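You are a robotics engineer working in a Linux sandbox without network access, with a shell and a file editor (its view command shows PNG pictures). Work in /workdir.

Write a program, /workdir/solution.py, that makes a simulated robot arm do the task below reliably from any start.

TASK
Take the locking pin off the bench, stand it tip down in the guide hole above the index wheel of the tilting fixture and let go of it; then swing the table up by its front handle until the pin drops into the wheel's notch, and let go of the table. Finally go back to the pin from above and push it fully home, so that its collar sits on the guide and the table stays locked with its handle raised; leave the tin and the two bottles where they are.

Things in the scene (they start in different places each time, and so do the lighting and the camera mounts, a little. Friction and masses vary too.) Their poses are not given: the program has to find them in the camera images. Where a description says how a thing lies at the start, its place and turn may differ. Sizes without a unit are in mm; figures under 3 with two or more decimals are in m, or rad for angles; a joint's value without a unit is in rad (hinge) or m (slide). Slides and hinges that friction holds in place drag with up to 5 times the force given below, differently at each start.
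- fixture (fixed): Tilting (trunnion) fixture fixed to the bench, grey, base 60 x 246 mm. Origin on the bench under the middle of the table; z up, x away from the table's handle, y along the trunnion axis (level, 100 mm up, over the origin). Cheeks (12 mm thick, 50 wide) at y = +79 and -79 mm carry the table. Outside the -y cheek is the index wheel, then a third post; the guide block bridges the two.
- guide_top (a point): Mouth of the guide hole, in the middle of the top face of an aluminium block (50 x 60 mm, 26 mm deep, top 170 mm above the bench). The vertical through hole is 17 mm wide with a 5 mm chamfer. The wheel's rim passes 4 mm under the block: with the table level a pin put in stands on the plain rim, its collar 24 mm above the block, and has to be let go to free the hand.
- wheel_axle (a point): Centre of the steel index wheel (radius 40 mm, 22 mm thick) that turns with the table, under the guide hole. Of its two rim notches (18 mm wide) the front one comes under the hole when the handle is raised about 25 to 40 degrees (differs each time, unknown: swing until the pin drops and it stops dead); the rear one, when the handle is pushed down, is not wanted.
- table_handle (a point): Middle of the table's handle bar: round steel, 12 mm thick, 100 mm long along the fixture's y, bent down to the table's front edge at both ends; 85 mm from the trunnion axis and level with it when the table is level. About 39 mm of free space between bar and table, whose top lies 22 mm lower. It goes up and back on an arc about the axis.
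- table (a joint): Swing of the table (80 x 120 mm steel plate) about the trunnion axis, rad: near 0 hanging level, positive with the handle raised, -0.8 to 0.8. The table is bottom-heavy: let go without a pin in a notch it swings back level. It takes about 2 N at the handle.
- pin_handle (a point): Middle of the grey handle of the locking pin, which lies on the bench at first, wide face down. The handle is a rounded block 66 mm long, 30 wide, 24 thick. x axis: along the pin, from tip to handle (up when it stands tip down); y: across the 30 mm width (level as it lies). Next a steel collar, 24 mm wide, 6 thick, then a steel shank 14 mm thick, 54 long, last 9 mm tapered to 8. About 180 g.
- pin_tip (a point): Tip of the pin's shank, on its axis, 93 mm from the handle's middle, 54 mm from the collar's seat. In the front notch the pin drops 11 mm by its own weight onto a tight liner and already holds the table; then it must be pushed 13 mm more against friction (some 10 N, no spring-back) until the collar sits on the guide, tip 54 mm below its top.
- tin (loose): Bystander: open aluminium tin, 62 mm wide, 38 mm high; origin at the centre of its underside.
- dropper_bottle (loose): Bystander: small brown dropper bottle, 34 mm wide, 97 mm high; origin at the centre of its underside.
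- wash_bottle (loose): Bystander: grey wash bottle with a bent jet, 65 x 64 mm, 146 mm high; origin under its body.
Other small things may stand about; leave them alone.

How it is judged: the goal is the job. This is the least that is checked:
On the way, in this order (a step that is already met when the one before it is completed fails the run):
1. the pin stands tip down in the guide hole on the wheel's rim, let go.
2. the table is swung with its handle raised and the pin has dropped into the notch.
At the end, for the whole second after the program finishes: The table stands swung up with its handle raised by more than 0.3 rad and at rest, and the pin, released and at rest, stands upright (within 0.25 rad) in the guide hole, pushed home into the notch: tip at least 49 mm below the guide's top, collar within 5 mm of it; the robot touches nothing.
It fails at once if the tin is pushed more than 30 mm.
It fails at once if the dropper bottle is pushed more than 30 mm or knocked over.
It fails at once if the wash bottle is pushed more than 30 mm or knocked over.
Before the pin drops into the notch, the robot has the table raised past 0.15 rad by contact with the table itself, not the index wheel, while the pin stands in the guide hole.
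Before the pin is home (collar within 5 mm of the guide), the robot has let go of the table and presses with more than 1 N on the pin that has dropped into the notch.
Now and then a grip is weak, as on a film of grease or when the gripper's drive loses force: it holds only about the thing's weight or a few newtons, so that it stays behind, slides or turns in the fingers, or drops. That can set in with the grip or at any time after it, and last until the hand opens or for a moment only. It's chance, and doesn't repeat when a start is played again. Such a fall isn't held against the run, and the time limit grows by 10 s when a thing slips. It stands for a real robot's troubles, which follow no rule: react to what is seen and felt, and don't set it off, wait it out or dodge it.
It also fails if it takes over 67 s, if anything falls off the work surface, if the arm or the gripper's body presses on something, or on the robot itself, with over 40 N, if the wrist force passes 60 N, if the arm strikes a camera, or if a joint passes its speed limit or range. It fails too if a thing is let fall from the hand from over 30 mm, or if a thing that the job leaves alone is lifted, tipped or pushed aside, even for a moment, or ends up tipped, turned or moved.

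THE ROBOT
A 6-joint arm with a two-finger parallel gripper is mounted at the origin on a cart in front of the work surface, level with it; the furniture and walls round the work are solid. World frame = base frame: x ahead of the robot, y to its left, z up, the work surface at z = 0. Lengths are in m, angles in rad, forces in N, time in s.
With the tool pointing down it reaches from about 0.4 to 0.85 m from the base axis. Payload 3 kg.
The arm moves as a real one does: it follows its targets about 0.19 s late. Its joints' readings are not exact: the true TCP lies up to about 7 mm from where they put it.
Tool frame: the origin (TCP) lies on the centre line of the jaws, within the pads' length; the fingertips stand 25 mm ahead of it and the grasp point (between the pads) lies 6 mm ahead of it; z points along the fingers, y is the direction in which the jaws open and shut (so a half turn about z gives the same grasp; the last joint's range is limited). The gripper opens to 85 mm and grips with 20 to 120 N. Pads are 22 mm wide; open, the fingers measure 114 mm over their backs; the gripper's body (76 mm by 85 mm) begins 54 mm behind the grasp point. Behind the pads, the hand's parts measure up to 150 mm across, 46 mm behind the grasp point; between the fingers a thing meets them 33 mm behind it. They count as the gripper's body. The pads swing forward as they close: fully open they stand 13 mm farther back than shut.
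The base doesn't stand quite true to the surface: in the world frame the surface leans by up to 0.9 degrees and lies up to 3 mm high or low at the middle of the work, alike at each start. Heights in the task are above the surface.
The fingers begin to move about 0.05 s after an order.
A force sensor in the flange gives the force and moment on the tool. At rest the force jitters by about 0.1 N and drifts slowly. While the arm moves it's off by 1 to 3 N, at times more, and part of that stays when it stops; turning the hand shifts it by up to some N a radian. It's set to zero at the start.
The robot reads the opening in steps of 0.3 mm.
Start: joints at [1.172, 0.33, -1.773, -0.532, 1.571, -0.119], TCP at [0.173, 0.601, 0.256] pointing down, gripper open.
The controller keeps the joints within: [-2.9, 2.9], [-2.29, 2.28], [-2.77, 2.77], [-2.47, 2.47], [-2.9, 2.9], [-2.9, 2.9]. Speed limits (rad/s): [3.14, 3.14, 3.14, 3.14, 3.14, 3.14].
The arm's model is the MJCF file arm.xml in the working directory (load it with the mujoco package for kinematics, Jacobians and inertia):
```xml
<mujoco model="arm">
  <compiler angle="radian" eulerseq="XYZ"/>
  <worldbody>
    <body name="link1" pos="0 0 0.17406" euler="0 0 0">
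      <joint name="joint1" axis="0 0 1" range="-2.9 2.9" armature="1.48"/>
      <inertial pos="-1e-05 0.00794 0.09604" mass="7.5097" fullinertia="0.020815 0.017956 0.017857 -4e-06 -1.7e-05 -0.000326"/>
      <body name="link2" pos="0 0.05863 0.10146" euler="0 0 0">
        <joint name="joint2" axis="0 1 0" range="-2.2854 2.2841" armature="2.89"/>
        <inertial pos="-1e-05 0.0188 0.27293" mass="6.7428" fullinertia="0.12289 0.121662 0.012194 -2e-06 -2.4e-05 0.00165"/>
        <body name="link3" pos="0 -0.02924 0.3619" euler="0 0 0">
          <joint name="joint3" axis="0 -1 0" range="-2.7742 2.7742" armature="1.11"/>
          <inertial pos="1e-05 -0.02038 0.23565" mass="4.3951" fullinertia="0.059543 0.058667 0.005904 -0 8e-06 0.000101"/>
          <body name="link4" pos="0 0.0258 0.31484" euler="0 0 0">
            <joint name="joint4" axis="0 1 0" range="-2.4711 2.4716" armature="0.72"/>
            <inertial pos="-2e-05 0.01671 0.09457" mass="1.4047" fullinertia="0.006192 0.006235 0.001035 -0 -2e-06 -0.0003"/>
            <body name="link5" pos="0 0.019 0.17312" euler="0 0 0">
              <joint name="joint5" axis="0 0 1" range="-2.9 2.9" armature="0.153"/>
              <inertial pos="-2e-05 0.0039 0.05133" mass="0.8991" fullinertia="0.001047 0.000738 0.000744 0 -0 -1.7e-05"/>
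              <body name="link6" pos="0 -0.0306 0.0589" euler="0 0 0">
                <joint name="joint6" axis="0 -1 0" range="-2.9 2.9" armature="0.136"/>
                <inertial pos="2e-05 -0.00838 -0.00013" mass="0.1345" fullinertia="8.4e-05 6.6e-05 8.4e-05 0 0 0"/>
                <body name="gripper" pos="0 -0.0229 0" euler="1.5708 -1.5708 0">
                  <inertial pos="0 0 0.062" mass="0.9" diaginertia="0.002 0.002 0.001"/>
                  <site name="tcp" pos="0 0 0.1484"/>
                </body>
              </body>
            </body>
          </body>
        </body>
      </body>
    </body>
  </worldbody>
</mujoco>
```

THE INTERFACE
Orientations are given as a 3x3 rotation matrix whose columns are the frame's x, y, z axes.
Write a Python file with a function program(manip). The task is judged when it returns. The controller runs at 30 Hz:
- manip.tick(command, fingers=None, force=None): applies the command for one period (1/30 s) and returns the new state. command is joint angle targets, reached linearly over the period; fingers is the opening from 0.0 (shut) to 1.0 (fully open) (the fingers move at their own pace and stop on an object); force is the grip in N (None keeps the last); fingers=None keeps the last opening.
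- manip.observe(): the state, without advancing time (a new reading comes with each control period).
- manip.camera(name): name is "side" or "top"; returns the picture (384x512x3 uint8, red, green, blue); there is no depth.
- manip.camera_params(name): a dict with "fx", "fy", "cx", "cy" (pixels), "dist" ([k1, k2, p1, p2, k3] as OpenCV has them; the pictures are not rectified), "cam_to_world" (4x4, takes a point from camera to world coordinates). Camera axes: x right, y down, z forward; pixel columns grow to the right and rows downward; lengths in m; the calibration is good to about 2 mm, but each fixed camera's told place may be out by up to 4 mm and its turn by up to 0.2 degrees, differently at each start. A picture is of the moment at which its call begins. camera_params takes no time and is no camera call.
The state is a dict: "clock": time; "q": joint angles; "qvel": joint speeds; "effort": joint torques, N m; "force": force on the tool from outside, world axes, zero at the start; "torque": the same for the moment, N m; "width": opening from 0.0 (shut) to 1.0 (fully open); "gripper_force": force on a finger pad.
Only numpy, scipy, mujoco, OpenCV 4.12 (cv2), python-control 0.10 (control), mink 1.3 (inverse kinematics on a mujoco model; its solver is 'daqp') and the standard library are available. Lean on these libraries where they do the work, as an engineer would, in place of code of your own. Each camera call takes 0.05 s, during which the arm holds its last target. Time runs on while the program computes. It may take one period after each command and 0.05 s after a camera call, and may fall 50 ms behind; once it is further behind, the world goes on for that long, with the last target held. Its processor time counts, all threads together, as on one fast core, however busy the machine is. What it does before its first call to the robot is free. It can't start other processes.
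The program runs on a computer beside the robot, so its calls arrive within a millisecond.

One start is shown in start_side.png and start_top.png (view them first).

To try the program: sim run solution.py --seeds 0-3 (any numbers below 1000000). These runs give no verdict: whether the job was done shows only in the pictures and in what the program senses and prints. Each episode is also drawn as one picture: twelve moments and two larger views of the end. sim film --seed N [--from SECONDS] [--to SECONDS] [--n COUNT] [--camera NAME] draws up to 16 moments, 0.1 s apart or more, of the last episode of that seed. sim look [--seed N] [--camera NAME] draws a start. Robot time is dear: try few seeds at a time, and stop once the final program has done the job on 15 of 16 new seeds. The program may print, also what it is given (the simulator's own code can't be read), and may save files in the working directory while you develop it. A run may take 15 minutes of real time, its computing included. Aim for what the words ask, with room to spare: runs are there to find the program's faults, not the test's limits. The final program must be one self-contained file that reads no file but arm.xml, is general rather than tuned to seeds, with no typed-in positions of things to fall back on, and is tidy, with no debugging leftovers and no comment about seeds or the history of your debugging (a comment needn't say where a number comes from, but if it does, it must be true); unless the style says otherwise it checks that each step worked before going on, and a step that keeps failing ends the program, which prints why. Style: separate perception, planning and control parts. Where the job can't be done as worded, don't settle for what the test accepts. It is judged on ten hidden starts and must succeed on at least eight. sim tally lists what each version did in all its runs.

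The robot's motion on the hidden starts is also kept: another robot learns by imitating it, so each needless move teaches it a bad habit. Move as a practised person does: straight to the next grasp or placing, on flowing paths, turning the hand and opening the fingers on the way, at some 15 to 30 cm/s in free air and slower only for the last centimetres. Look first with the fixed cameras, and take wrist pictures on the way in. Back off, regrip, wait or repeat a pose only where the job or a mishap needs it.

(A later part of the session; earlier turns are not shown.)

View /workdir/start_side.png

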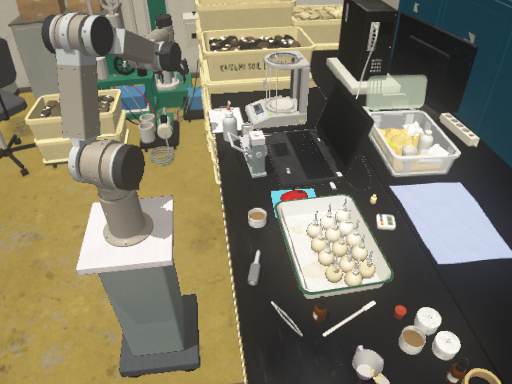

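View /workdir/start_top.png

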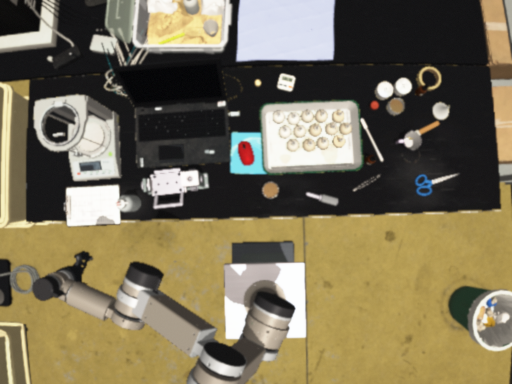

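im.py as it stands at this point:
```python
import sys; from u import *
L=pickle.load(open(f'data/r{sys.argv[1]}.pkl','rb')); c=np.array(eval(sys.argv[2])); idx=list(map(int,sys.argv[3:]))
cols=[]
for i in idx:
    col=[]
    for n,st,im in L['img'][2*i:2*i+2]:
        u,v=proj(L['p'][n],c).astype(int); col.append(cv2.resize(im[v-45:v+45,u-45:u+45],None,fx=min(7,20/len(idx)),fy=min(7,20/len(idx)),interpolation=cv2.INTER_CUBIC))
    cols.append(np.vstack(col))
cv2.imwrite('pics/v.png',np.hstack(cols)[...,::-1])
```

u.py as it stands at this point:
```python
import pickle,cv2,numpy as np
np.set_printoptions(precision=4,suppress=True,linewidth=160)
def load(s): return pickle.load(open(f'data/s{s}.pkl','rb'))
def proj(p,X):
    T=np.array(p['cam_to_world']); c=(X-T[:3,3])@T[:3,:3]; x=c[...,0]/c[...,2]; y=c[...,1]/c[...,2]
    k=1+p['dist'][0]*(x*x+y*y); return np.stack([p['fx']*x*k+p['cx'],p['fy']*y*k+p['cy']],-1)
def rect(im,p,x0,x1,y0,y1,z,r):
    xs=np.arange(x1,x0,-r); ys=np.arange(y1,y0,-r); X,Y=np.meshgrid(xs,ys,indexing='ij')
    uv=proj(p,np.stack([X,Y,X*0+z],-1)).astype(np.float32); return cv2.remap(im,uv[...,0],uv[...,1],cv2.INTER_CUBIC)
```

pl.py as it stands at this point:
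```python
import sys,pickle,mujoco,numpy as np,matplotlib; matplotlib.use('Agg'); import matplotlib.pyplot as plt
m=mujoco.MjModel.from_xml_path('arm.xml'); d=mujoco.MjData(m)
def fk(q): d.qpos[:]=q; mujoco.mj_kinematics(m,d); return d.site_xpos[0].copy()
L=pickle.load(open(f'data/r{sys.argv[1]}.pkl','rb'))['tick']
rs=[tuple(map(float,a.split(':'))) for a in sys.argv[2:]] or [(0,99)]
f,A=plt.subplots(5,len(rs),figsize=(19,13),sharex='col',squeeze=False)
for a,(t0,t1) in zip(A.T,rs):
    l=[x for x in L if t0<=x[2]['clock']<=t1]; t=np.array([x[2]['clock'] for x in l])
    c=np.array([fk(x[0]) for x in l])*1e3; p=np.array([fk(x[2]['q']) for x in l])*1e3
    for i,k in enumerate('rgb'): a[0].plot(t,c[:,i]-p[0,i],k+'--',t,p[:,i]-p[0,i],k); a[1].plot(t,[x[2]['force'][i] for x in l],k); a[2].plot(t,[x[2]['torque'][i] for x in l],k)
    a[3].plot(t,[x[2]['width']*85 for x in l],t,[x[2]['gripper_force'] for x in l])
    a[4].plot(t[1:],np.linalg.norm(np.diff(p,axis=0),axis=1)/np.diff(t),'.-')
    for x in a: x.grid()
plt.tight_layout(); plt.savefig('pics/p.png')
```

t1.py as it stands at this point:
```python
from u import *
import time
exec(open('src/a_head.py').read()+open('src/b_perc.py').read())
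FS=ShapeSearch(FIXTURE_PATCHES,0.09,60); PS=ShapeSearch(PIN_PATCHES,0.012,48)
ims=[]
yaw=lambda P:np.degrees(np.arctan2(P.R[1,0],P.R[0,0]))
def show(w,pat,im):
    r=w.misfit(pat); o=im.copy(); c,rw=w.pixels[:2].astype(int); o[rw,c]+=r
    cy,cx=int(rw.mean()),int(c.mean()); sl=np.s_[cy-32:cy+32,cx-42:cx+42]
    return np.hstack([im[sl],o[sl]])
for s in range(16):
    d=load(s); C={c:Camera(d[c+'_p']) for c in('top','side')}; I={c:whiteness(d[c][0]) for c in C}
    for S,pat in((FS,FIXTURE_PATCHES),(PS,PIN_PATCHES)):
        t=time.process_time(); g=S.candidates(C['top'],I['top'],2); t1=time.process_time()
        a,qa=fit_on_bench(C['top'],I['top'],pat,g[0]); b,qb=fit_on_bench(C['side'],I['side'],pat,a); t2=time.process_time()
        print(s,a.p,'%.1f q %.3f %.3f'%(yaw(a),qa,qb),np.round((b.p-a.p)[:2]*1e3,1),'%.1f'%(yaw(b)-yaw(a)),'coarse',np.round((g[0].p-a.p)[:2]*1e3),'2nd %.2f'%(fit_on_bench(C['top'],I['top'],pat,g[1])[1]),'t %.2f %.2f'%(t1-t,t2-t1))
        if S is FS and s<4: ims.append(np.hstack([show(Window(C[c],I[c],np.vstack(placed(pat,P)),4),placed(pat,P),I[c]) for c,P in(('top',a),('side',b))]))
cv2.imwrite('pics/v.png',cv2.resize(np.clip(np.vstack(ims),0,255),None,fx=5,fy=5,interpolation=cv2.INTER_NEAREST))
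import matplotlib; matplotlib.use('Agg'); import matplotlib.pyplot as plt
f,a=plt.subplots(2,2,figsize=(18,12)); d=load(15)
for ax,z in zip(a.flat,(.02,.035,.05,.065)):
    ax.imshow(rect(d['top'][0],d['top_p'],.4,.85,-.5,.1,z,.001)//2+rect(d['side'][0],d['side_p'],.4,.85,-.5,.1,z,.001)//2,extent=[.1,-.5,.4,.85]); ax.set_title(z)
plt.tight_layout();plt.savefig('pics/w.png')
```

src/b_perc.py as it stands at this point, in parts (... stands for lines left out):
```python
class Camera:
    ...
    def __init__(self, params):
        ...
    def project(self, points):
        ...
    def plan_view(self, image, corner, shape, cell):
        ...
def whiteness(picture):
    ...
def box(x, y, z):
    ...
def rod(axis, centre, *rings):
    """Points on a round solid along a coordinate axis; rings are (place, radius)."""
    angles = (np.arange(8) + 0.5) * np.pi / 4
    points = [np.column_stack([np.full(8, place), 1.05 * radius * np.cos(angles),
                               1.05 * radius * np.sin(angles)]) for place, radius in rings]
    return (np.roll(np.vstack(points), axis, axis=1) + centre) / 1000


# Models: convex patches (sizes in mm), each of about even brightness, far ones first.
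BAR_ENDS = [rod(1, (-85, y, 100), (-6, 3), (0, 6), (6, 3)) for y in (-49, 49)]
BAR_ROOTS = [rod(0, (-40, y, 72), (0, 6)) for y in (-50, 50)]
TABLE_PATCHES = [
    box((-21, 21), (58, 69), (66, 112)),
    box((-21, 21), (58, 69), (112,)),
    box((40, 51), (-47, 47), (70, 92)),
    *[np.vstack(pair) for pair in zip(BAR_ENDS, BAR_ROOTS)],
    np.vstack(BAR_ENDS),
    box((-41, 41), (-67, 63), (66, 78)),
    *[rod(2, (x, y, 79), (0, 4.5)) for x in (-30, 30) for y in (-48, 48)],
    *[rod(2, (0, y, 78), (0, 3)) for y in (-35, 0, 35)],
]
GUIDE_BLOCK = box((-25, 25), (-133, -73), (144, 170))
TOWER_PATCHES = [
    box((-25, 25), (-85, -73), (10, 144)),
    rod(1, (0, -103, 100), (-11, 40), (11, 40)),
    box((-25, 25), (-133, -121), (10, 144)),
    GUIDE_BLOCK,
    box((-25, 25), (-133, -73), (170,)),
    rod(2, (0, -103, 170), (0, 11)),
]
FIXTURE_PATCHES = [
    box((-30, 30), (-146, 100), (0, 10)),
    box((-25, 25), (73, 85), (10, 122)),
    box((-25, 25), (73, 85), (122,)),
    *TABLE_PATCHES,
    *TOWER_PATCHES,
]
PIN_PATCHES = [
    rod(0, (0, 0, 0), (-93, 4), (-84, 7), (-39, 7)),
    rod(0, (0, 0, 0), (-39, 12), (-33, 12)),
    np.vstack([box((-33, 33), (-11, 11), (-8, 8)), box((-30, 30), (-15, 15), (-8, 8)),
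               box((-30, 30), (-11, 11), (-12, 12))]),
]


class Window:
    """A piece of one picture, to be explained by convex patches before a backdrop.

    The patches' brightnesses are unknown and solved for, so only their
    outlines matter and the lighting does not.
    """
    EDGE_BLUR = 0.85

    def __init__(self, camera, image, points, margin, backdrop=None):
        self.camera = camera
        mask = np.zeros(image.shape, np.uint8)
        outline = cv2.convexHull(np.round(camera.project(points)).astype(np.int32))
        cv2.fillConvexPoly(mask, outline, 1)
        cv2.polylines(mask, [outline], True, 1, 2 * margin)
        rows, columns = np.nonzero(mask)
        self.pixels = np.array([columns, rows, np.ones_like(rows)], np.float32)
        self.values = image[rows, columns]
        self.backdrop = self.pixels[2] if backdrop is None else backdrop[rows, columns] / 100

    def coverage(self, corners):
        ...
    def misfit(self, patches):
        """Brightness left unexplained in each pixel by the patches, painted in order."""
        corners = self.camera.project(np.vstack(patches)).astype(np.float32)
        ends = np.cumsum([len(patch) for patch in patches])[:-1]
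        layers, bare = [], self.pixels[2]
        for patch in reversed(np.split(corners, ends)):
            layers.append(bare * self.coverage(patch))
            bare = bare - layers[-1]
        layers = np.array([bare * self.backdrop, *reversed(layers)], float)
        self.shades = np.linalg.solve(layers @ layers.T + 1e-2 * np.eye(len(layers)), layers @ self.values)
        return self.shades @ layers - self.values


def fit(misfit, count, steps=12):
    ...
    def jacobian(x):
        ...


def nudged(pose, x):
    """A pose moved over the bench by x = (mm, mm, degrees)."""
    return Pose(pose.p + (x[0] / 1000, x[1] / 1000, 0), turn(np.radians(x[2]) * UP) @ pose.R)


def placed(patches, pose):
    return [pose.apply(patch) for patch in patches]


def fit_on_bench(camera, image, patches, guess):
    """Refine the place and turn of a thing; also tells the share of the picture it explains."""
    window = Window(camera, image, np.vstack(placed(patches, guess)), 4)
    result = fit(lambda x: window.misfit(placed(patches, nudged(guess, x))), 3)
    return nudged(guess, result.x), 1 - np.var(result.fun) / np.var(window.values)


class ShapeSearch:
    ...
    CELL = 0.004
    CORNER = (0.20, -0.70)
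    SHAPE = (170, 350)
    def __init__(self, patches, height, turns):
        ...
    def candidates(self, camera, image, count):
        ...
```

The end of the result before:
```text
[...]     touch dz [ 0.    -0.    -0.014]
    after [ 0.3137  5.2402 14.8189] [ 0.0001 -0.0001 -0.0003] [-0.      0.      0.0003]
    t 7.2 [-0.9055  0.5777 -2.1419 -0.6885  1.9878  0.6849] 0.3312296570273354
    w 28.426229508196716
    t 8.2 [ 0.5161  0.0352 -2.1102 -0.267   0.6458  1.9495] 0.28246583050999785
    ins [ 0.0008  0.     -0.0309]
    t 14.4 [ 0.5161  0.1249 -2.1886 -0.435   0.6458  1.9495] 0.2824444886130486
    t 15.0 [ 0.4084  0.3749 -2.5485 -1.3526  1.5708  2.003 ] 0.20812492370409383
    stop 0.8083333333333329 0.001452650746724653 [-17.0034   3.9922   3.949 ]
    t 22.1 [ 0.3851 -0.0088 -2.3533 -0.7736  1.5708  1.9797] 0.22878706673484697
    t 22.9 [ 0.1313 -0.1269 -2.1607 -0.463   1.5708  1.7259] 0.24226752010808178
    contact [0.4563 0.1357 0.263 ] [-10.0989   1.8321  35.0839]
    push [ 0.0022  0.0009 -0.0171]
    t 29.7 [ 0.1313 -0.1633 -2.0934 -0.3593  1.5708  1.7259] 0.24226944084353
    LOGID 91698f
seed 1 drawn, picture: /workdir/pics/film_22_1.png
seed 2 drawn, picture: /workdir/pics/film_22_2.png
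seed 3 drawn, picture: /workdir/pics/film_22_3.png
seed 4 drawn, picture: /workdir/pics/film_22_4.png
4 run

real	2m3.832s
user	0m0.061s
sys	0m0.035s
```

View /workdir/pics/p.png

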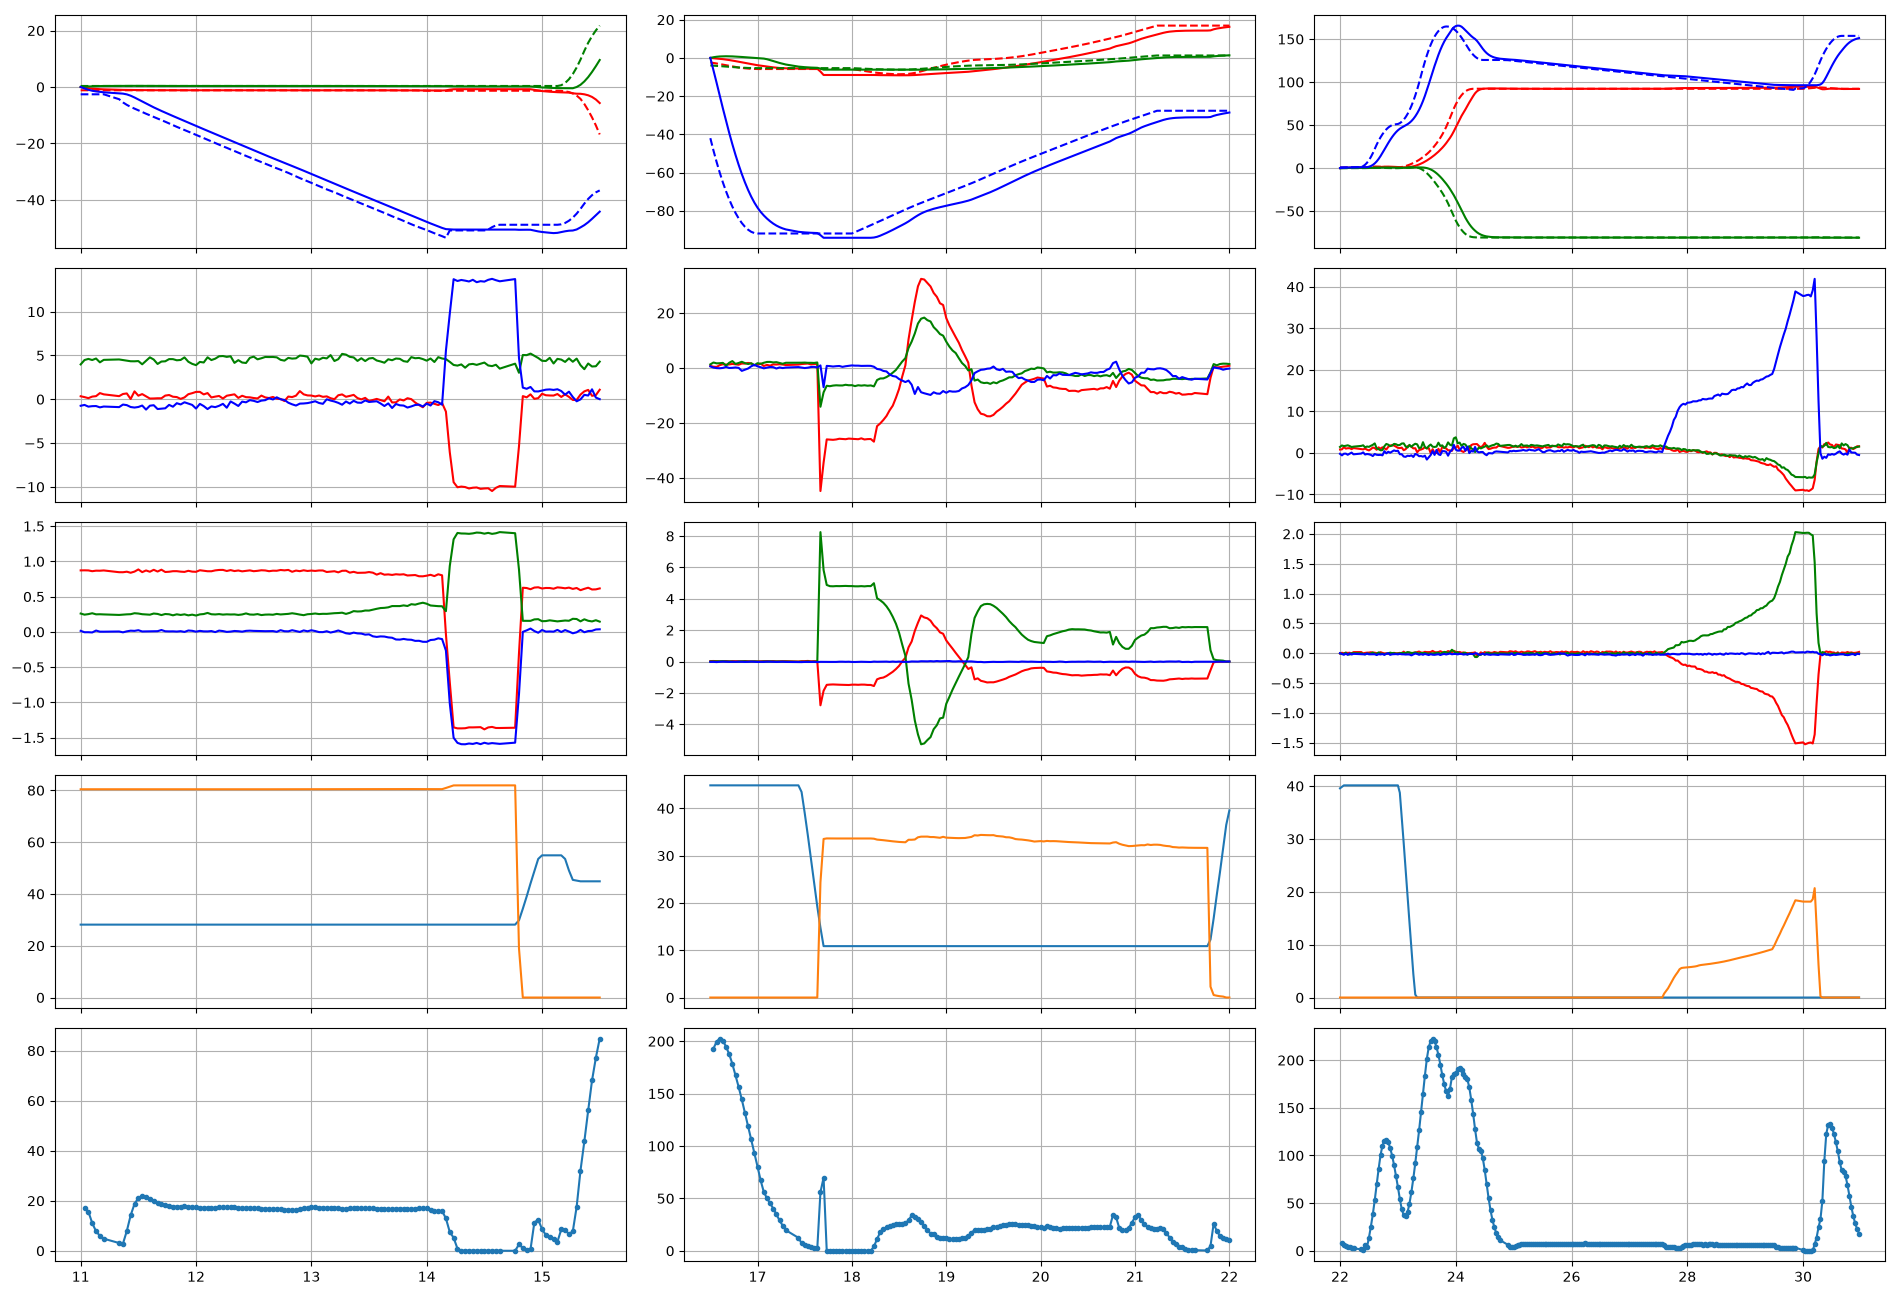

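```bash
cd /workdir; python im.py 1 "(.46,.2,.2)" 2 4 5 7 9
cat > t3.py <<'E'
from u import *
import matplotlib; matplotlib.use('Agg'); import matplotlib.pyplot as plt
exec(''.join(open('src/'+f).read() for f in('a_head.py','b_perc.py','c_scene.py','d_plan.py')))
K=Kinematics(); f,A=plt.subplots(4,4,figsize=(19,14))
for a,s,yaw,o in zip(A.T,(1,2,3,4),(16.2,-.9,9.1,-1.4),([.4704,.2653],[.4526,.2604],[.4527,.3051],[.4518,.2379])):
    L=pickle.load(open(f'data/r{s}.pkl','rb')); t0=L['img'][8][1]['clock']; t1=L['img'][12][1]['clock']
    l=[x for x in L['tick'] if t0<=x[2]['clock']<=t1]; F=level_pose(*o,0,np.radians(yaw)); t=[x[2]['clock'] for x in l]
    p=F.inverse().apply([K.forward(x[2]['q']).p for x in l])*1e3; c=F.inverse().apply([K.forward(x[0]).p for x in l])*1e3
    fo=(np.array([x[2]['force'] for x in l])-l[0][2]['force'])@F.R; to=(np.array([x[2]['torque'] for x in l])-l[0][2]['torque'])@F.R
    a[0].plot(t,fo); a[1].plot(t,p[:,2]-100,t,p[:,0]+85,t,c[:,2]-100,'--',t,c[:,0]+85,'--'); a[2].plot(p[:,0],p[:,2],'.-'); th=np.linspace(0,.8); a[2].plot(-85*np.cos(th),100+85*np.sin(th))
    t0=L['img'][14][1]['clock']; t1=L['img'][16][1]['clock']; l=[x for x in L['tick'] if t0<=x[2]['clock']<=t1]
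    a[3].plot([K.forward(x[2]['q']).p[2] for x in l],[x[2]['force'] for x in l],'.-')
    for x in a:x.grid()
plt.tight_layout(); plt.savefig('pics/p.png')
E
python t3.py
```

View /workdir/pics/p.png

View /workdir/pics/v.png

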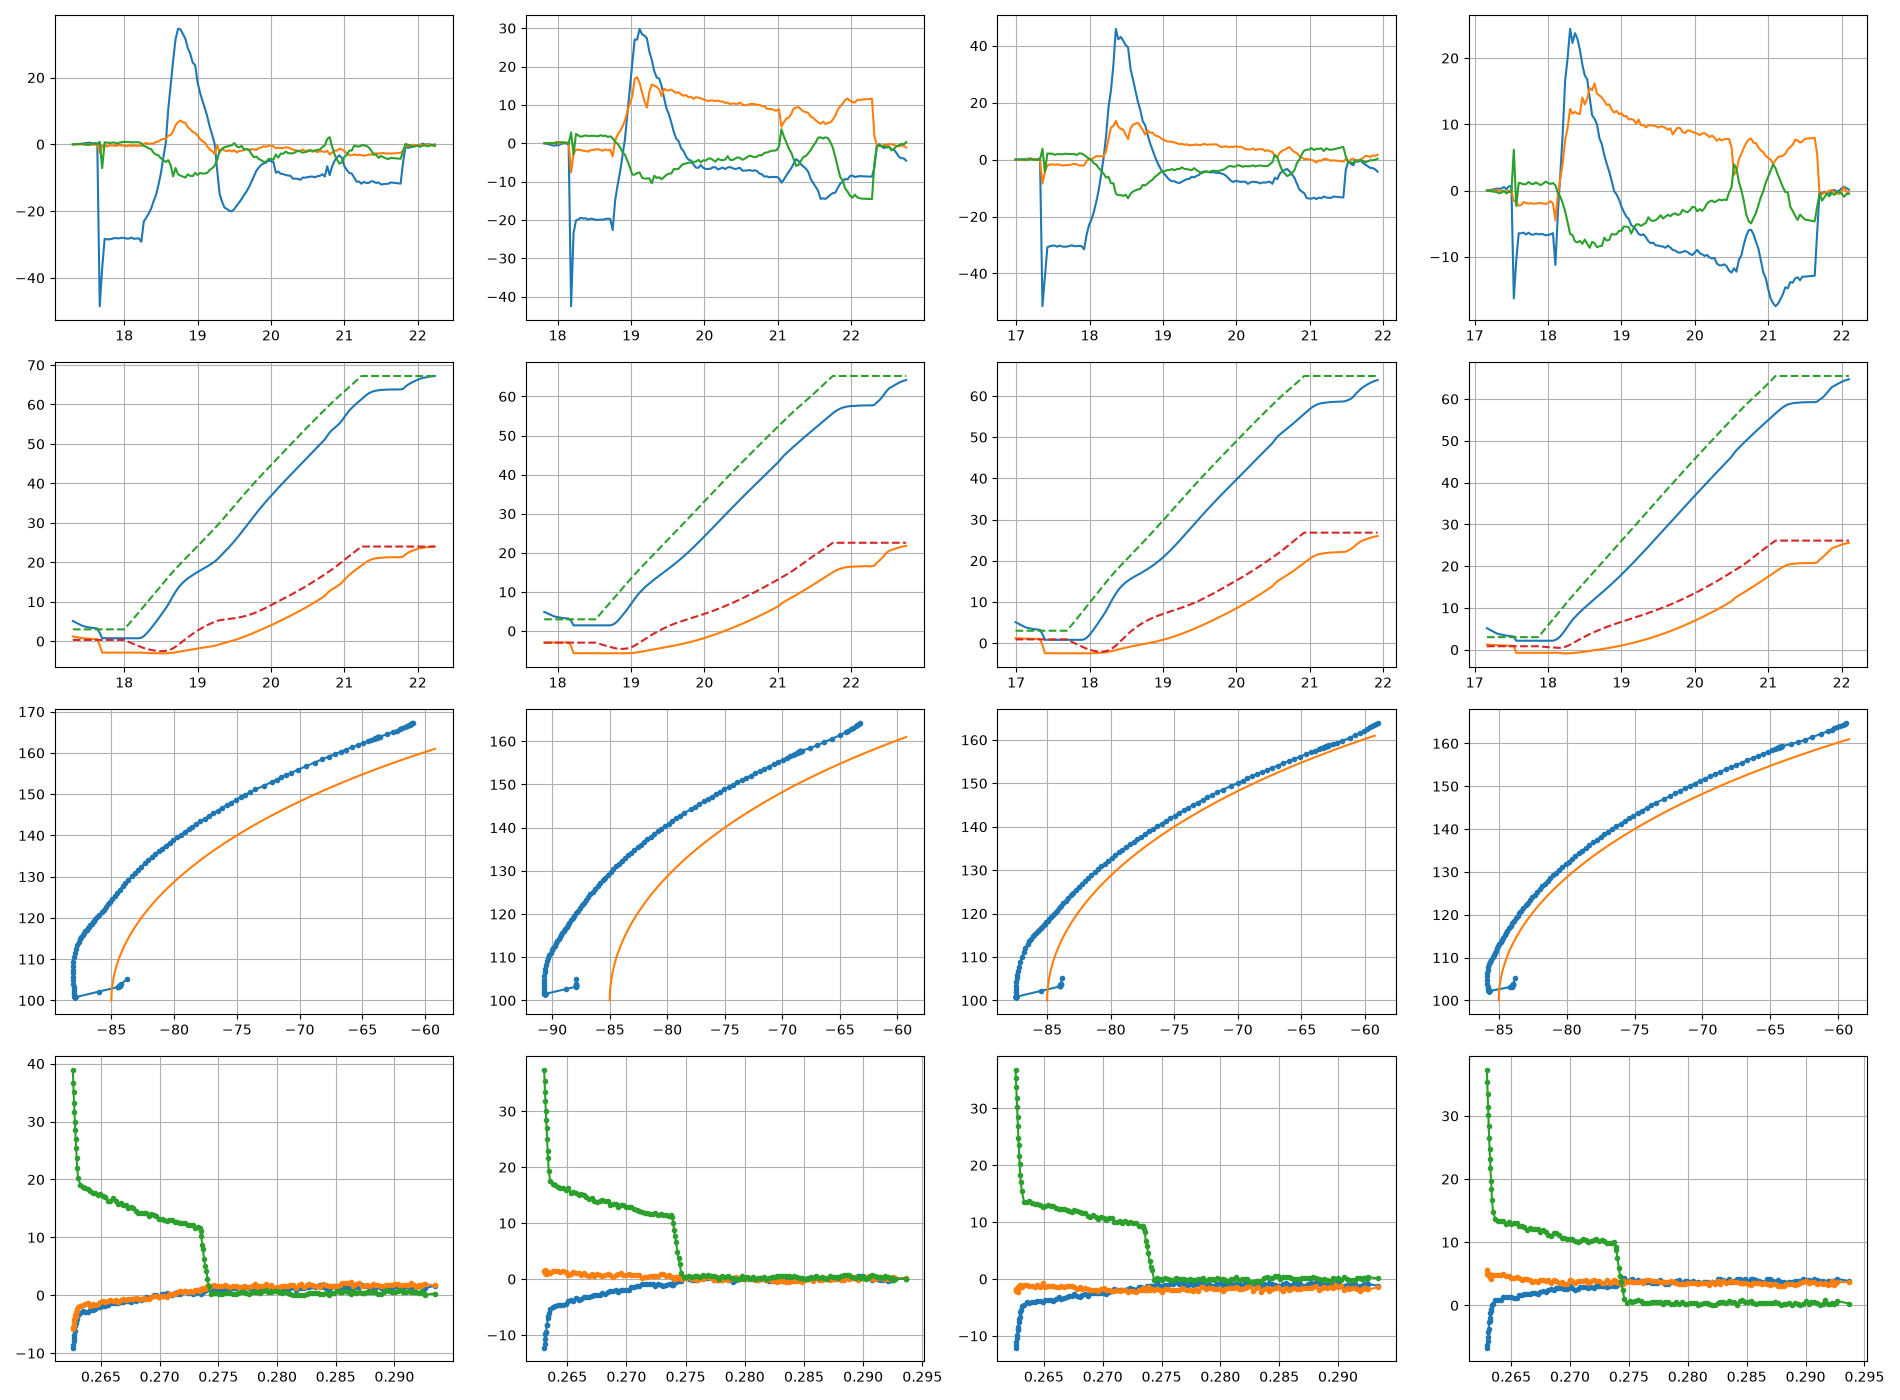

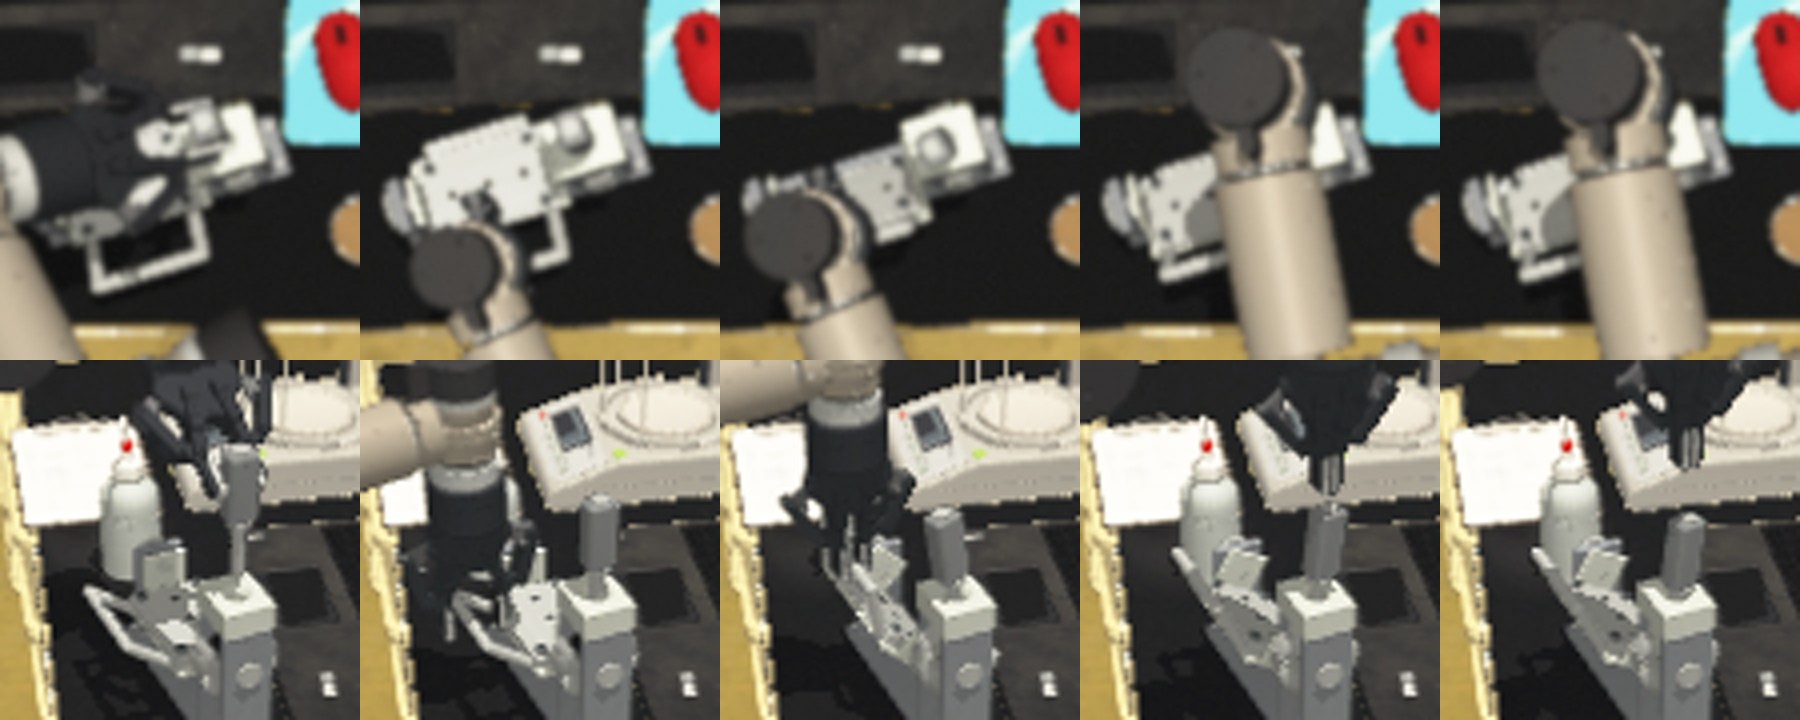

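```bash
cd /workdir; python - <<'E'
s=open('src/a_head.py').read()
s+='''
def pad_setback(opening):
    """How far the pads stand back from where they are when shut."""
    return 0.0572 - np.sqrt(0.0575 ** 2 - (opening / 2 - 0.0057) ** 2)


def box(x, y, z):
    """Corners of a box or a rectangle, given the values (mm) each coordinate takes."""
    return np.array(list(itertools.product(x, y, z))) / 1000


def rod(axis, centre, *rings):
    """Points on a round solid along a coordinate axis; rings are (place, radius), in mm."""
    angles = (np.arange(8) + 0.5) * np.pi / 4
    points = [np.column_stack([np.full(8, place), 1.05 * radius * np.cos(angles),
                               1.05 * radius * np.sin(angles)]) for place, radius in rings]
    return (np.roll(np.vstack(points), axis, axis=1) + centre) / 1000


def hand_patches(opening):
    """The gripper as convex pieces in the tool frame: body, then each finger's pad and links."""
    y, z = 500 * opening, -1000 * pad_setback(opening)
    finger = [
        box((-11, 11), (y, y + 7), (z - 12, z + 25)),
        np.vstack([box((-8, 8), (y + 7, y + 14), (z + 6,)), box((-11, 11), (y + 3, y + 31), (z - 22, z - 30))]),
        np.vstack([box((-18, 18), (y + 2, y + 13), (z - 18,)), box((-18, 18), (8, 19), (-76,))]),
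        np.vstack([box((-11, 11), (y + 20, y + 32), (z - 24,)), box((-11, 11), (53, 65), (-76,))]),
    ]
    body = np.vstack([box((-30, 30), (-18, 18), (-66,)), rod(2, (0, 0, 0), (-80, 40), (-145, 37))])
    return [body, *finger, *[piece * (1, -1, 1) for piece in finger]]


def placed(patches, pose):
    return [pose.apply(patch) for patch in patches]

'''
open('src/a_head.py','w').write(s)
s=open('src/b_perc.py').read()
a=s.index('def box('); b=s.index('# Models:'); s=s[:a]+s[b:]
a=s.index('def placed('); b=s.index('def fit_on_bench'); s=s[:a]+s[b:]
open('src/b_perc.py','w').write(s)
s=open('src/c_scene.py').read()
s=s.rstrip()+'''

    def pin_as_seen(self, camera, pin):
        """The pin's patches, with the faces of its handle that are turned to the camera."""
        eye = pin.inverse().apply(camera.pose.p)
        faces = [box((-30, 30), (-12, 12), (12 * np.sign(eye[2]),))]
        if eye[0] > 0:
            return placed([*PIN_PATCHES, *faces, box((33,), (-12, 12), (-9, 9))], pin)
        return placed([*PIN_PATCHES, *faces], pin)

    def windows(self, points, margin):
        return [Window(self.cameras[name], self.images[name], points, margin, self.backdrops[name])
                for name in self.NAMES]

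    def find_held_pin(self, hand, in_hand, opening):
        gripper = hand_patches(opening)
        pivot = np.array([0, 0, 0.016])

        def poses(x):
            true_hand = hand.shifted(x[:3] / 1000)
            swing = turn((0, np.radians(x[5]), 0))
            slip = Pose(pivot - swing @ pivot, swing) @ in_hand @ Pose(np.array([x[3], 0, x[4]]) / 1000, np.eye(3))
            return true_hand, true_hand @ slip

        def misfit(x, windows):
            true_hand, pin = poses(x)
            body, *fingers = placed(gripper, true_hand)
            parts = []
            for window in windows:
                left_is_near = true_hand.inverse().apply(window.camera.pose.p)[1] > 0
                near, far = (fingers[:4], fingers[4:]) if left_is_near else (fingers[4:], fingers[:4])
                parts.append(window.misfit([body, *far[::-1], *self.pin_as_seen(window.camera, pin), *near]))
            return np.concatenate(parts)
        self.dbg=(poses,misfit,gripper) #D
        return None
'''
open('src/c_scene.py','w').write(s)
E
cat > t4.py <<'E'
from u import *
import time,sys
exec(''.join(open('src/'+f).read() for f in('a_head.py','b_perc.py','c_scene.py','d_plan.py')))
class M:
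    def __init__(s,L): s.L=L; s.i=0
    def camera_params(s,n): return s.L['p'][n]
    def camera(s,n): s.i+=1; return s.L['img'][s.i-1][2]
def show(ws,r,ims):
    out=[];k=0
    for w,im in zip(ws,ims):
        o=im.copy(); c,rw=w.pixels[:2].astype(int); o[rw,c]+=r[k:k+len(c)]; k+=len(c)
        cy,cx=int(rw.mean()),int(c.mean()); sl=np.s_[cy-32:cy+40,cx-36:cx+40]; out+=[im[sl],o[sl]]
    return np.hstack(out)
rows=[]
for s in(1,2,3,4,6):
    L=pickle.load(open(f'data/r{s}.pkl','rb')); m=M(L); e=Perception(m); e.look(); F=e.find_fixture()
    i,hp,hR,gp,gR=L['hover']; m.i=i; e.look(); hand=Pose(hp,hR); e.find_held_pin(hand,Pose(gp,gR).inverse(),.030)
    poses,misfit,gr=e.dbg; h,p=poses(np.zeros(6)); ws=e.windows(np.vstack(placed(gr[1:],h)+placed(PIN_PATCHES,p)),4)
    t=time.process_time(); r=fit(lambda x:misfit(x,ws),6); h,p=poses(r.x)
    print(s,r.x,r.nfev,'tip',(p.apply(PIN_TIP)-F.apply(GUIDE))*1e3,r.fun.std(),time.process_time()-t)
    rows.append(show(ws,r.fun,e.images.values()))
cv2.imwrite('pics/v.png',cv2.resize(np.clip(np.vstack(rows[:4]),0,255).astype('u1'),None,fx=5,fy=5,interpolation=cv2.INTER_CUBIC))
E
mkdir -p data/e1; cp data/r?.pkl data/e1; OPENBLAS_NUM_THREADS=1 python t4.py | grep -v fixture
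```

View /workdir/pics/v.png

```text
1 [ 1.9057 -4.8391  6.2477 -2.9766  4.2839  0.4445] 4 tip [ 0.6896 -0.086  18.9558] 23.660599135637096 0.08326135899999998
2 [ 3.2935 -4.1726  9.1268 -3.2794  4.5561  0.0786] 6 tip [ 1.7724  0.0885 21.1363] 25.892658291894072 0.10936566400000003
3 [  1.6795  -6.7388   8.7539 -11.4352   2.3909   0.0353] 7 tip [ 0.9835 -4.5865 12.8619] 24.220068554292453 0.14422918799999995
4 [-1.065  -6.2821  7.5817 -6.8448  5.6408  1.1923] 5 tip [-2.1054 -2.8608 16.0409] 24.920364588281533 0.11314965900000029
6 [ 3.9336 -5.3473  6.7226 -6.736   5.5861 -1.129 ] 5 tip [ 3.3789  1.9244 15.5258] 25.41320263730986 0.11229574700000011
```

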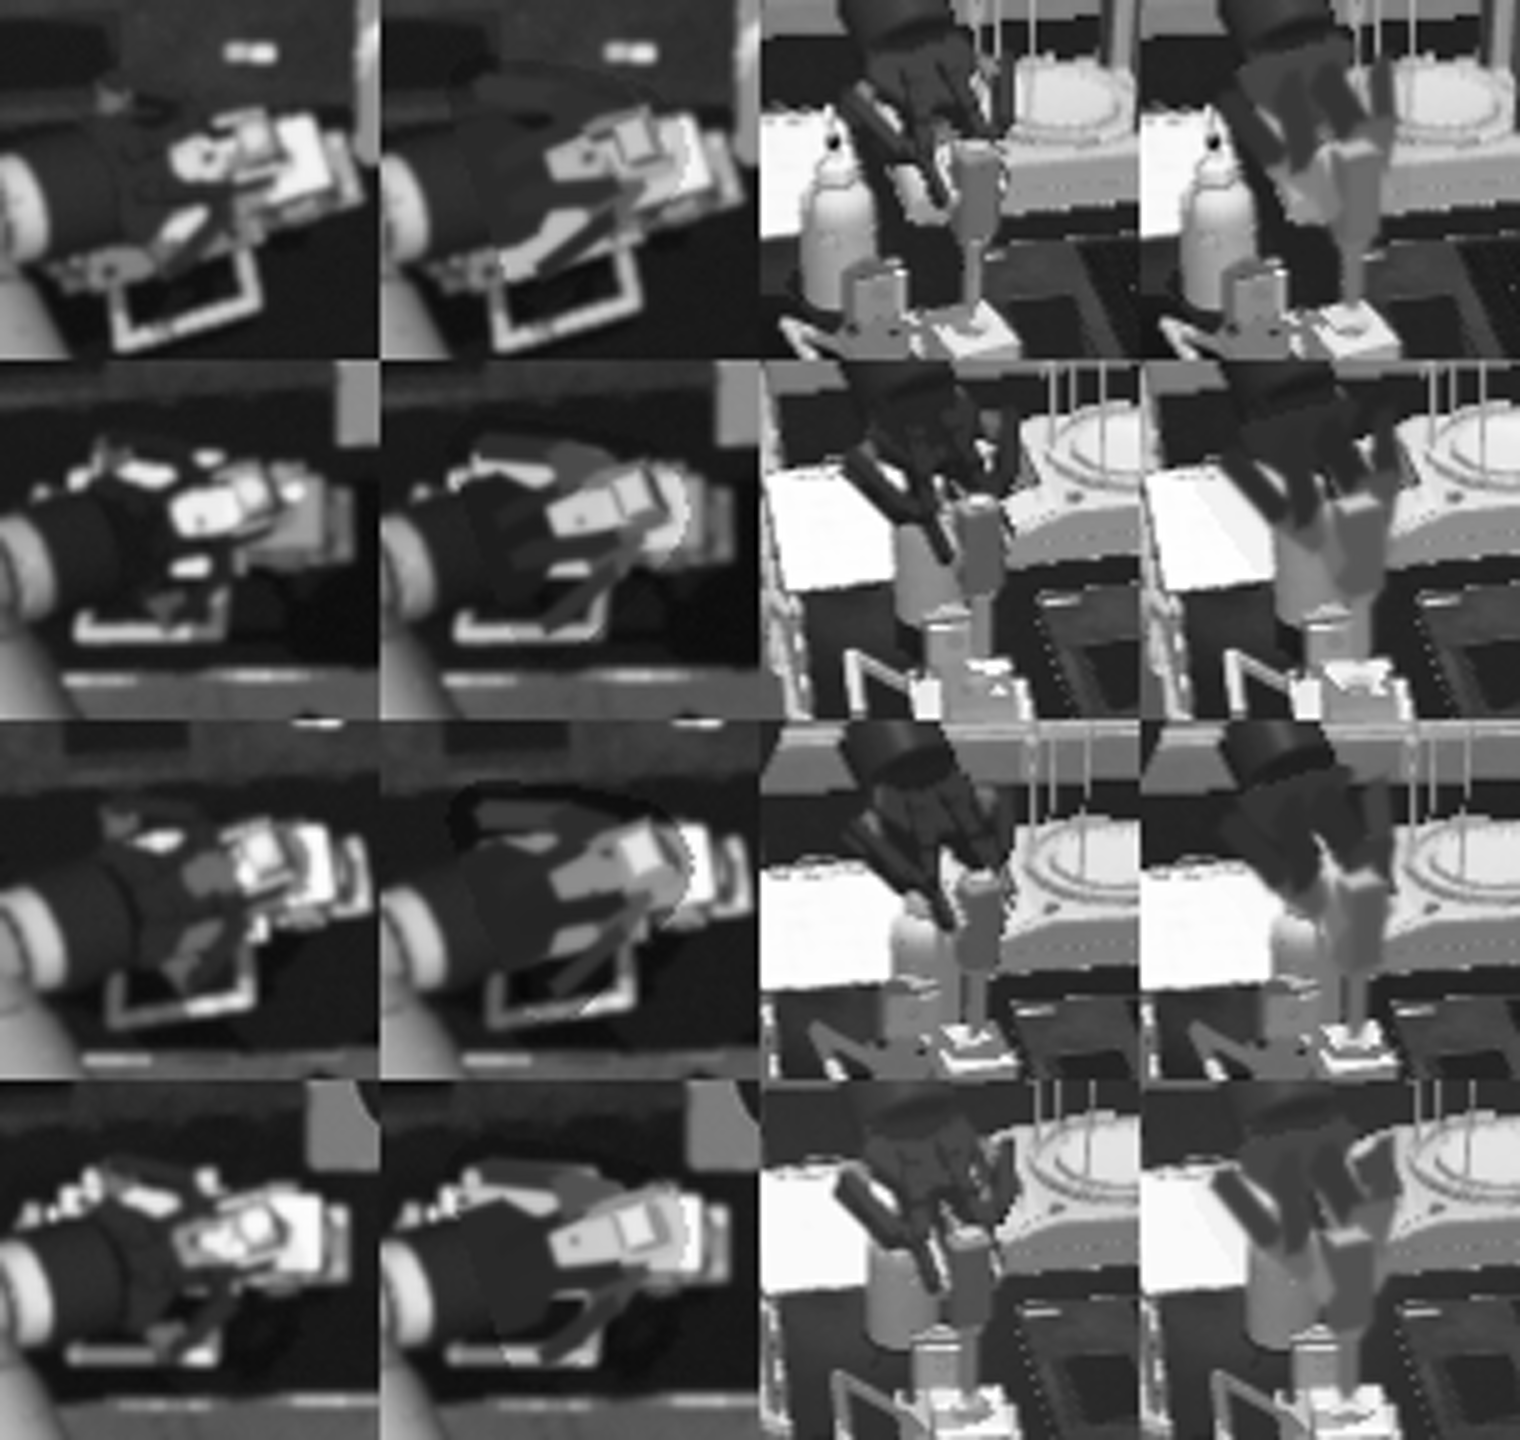

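```bash
cd /workdir; python - <<'E'
s=open('src/b_perc.py').read()
a=s.index('        layers = np.array([bare * self'); b=s.index('def fit(')
s=s[:a]+'''        if self.backdrop is None:
            layers, behind = np.array([bare, *layers], float), 0.0
        else:
            layers, behind = np.array(layers, float), bare * self.backdrop
        normal = layers @ layers.T + 1e-2 * np.eye(len(layers))
        shades = np.clip(np.linalg.solve(normal, layers @ (self.values - behind)), 0, 300)
        excess = shades @ layers + behind - self.values
        return excess - self.SHADOW_PARDON * np.clip(excess, 0, self.SHADOW_DEPTH * behind)


'''+s[b:]
s=s.replace("self.pixels[2] if backdrop is None else backdrop[rows, columns] / 100","None if backdrop is None else backdrop[rows, columns]")
s=s.replace('''    outlines matter and the lighting does not.
    """
    EDGE_BLUR = 0.85
''','''    outlines matter and the lighting does not. The backdrop is an earlier
    picture, on which shadows may have fallen since, or else an even shade.
    """
    EDGE_BLUR = 0.85
    SHADOW_DEPTH = 0.4
    SHADOW_PARDON = 0.7
''')
open('src/b_perc.py','w').write(s)
E
cat > t5.py <<'E'
exec(open('t4.py').read().split('rows=[]')[0])
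g=np.array([7,14,20,7,-18,-32,31,18,13,2,19,8,53,65,-76,-66,20,40,11.])
def hand_patches(opening):
    y,z=500*opening,-1000*pad_setback(opening); a,b,c,d,e,f,h,i,j,k,l,m,n,o,p,q,r,s,t=g
    finger=[box((-11,11),(y,y+a),(z-12,z+25)),box((-d,d),(y+a,y+b),(z-20,z+c)),box((-t,t),(y+3,y+h),(z+e,z+f)),
      np.vstack([box((-i,i),(y+k,y+j),(z-16,)),box((-i,i),(m,l),(-76,))]),np.vstack([box((-t,t),(y+r,y+h),(z+f+2,)),box((-t,t),(n,o),(p,))])]
    body=np.vstack([box((-30,30),(-18,18),(q,)),rod(2,(0,0,0),(-80,s),(-145,37))])
    return [body,*finger,*[x*(1,-1,1) for x in finger]]
def mis(x,e,ws,poses):
    h,pin=poses(x); body,*fi=placed(hand_patches(.030),h); o=[]
    for w in ws:
        near,far=(fi[:5],fi[5:]) if h.inverse().apply(w.camera.pose.p)[1]>0 else (fi[5:],fi[:5])
        o.append(w.misfit([body,*far[::-1],*e.pin_as_seen(w.camera,pin),*near]))
    return np.concatenate(o)
D=[]
for s in(1,2,3,4,6):
    L=pickle.load(open(f'data/e1/r{s}.pkl','rb')); m=M(L); e=Perception(m); e.look(); F=e.find_fixture()
    i,hp,hR,gp,gR=L['hover']; m.i=i; e.look(); e.find_held_pin(Pose(hp,hR),Pose(gp,gR).inverse(),.030)
    poses,_,gr=e.dbg; h,p=poses(np.zeros(6)); D.append([e,e.windows(np.vstack(placed(gr[1:],h)+placed(PIN_PATCHES,p)),4),poses,np.zeros(6)])
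for it in range(4):
    rows=[]
    for d in D:
        r=fit(lambda x:mis(d[3]+x,*d[:3]),6); d[3]=d[3]+r.x
        if it in(0,3): print(np.round(d[3],1),'tip',np.round((d[2](d[3])[1].apply(PIN_TIP)-d[0].fixture.apply(GUIDE))*1e3,1),r.fun.std())
        rows.append(show(d[1],r.fun,d[0].images.values()))
    if it==3: break
    g0=g.copy()
    def f(x):
        global g; g=g0+x; return np.concatenate([mis(d[3],*d[:3]) for d in D]+[np.repeat(3*x,30)])
    g=g0+fit(f,len(g),6).x
print(np.round(g,1))
cv2.imwrite('pics/v.png',cv2.resize(np.clip(np.vstack(rows[:4]),0,255).astype('u1'),None,fx=5,fy=5,interpolation=cv2.INTER_CUBIC))
E
OPENBLAS_NUM_THREADS=1 python t5.py | grep -v fixture
```

View /workdir/pics/v.png

```text
[ 1.6 -5.  10.4 -6.9  4.3  0.9] tip [ 0.1  0.5 19.2] 17.299460324719888
[ 3.3 -3.2  8.7 -3.2  4.3  0.5] tip [ 1.7  1.5 20.8] 18.220787327490324
[  1.8  -9.3  10.9 -12.7   3.5   0.2] tip [ 0.8 -6.4 13.8] 20.020758959565512
[-1.  -5.2  7.4 -6.9  5.6 -0.7] tip [-2.9  1.1 15.9] 18.2912636079253
[ 3.8 -5.2  7.1 -6.5  5.9 -2.7] tip [ 3.   4.8 16.2] 19.646223881151705
[ 1.5 -3.7  8.2 -5.   3.3  1.1] tip [ 0.3  1.2 18.9] 14.865021983151633
[ 3.3 -2.   8.6 -3.3  3.4  0.7] tip [ 1.8  2.  20.6] 15.369768188889516
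[ 2.2 -9.6  8.  -9.7  3.8  0.2] tip [ 1.  -6.3 13.8] 19.159602478922437
[-1.1 -4.2  7.5 -7.3  4.8 -0.7] tip [-2.8  1.3 15.6] 15.585414878615374
[ 4.2 -4.8  7.3 -6.9  5.6 -3.3] tip [ 3.3  6.  16. ] 17.67233505463991
[  6.2  12.5  19.    3.9 -22.2 -26.9  29.4  13.8  12.2   4.3  20.    3.3  52.6  65.3 -72.3 -62.9  20.5  40.4  11.9]
```

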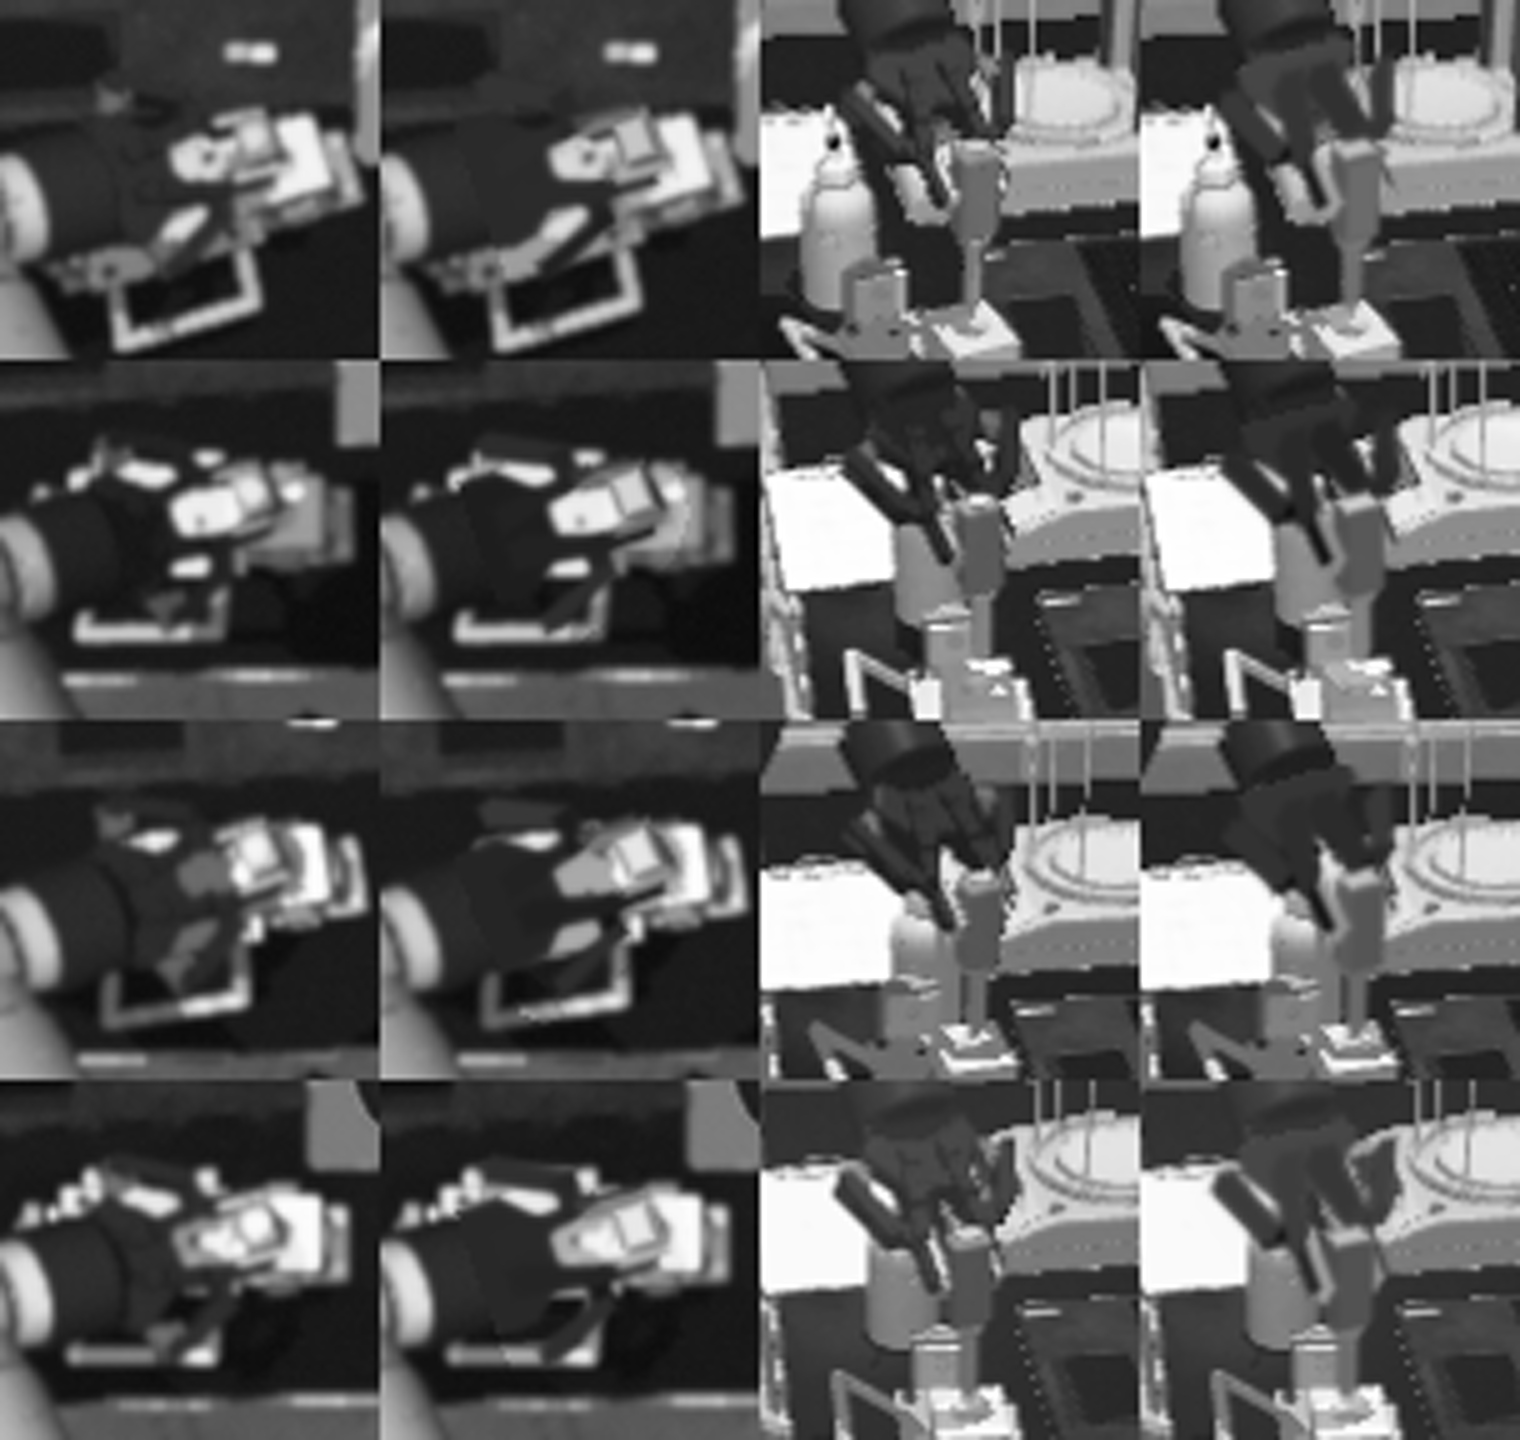

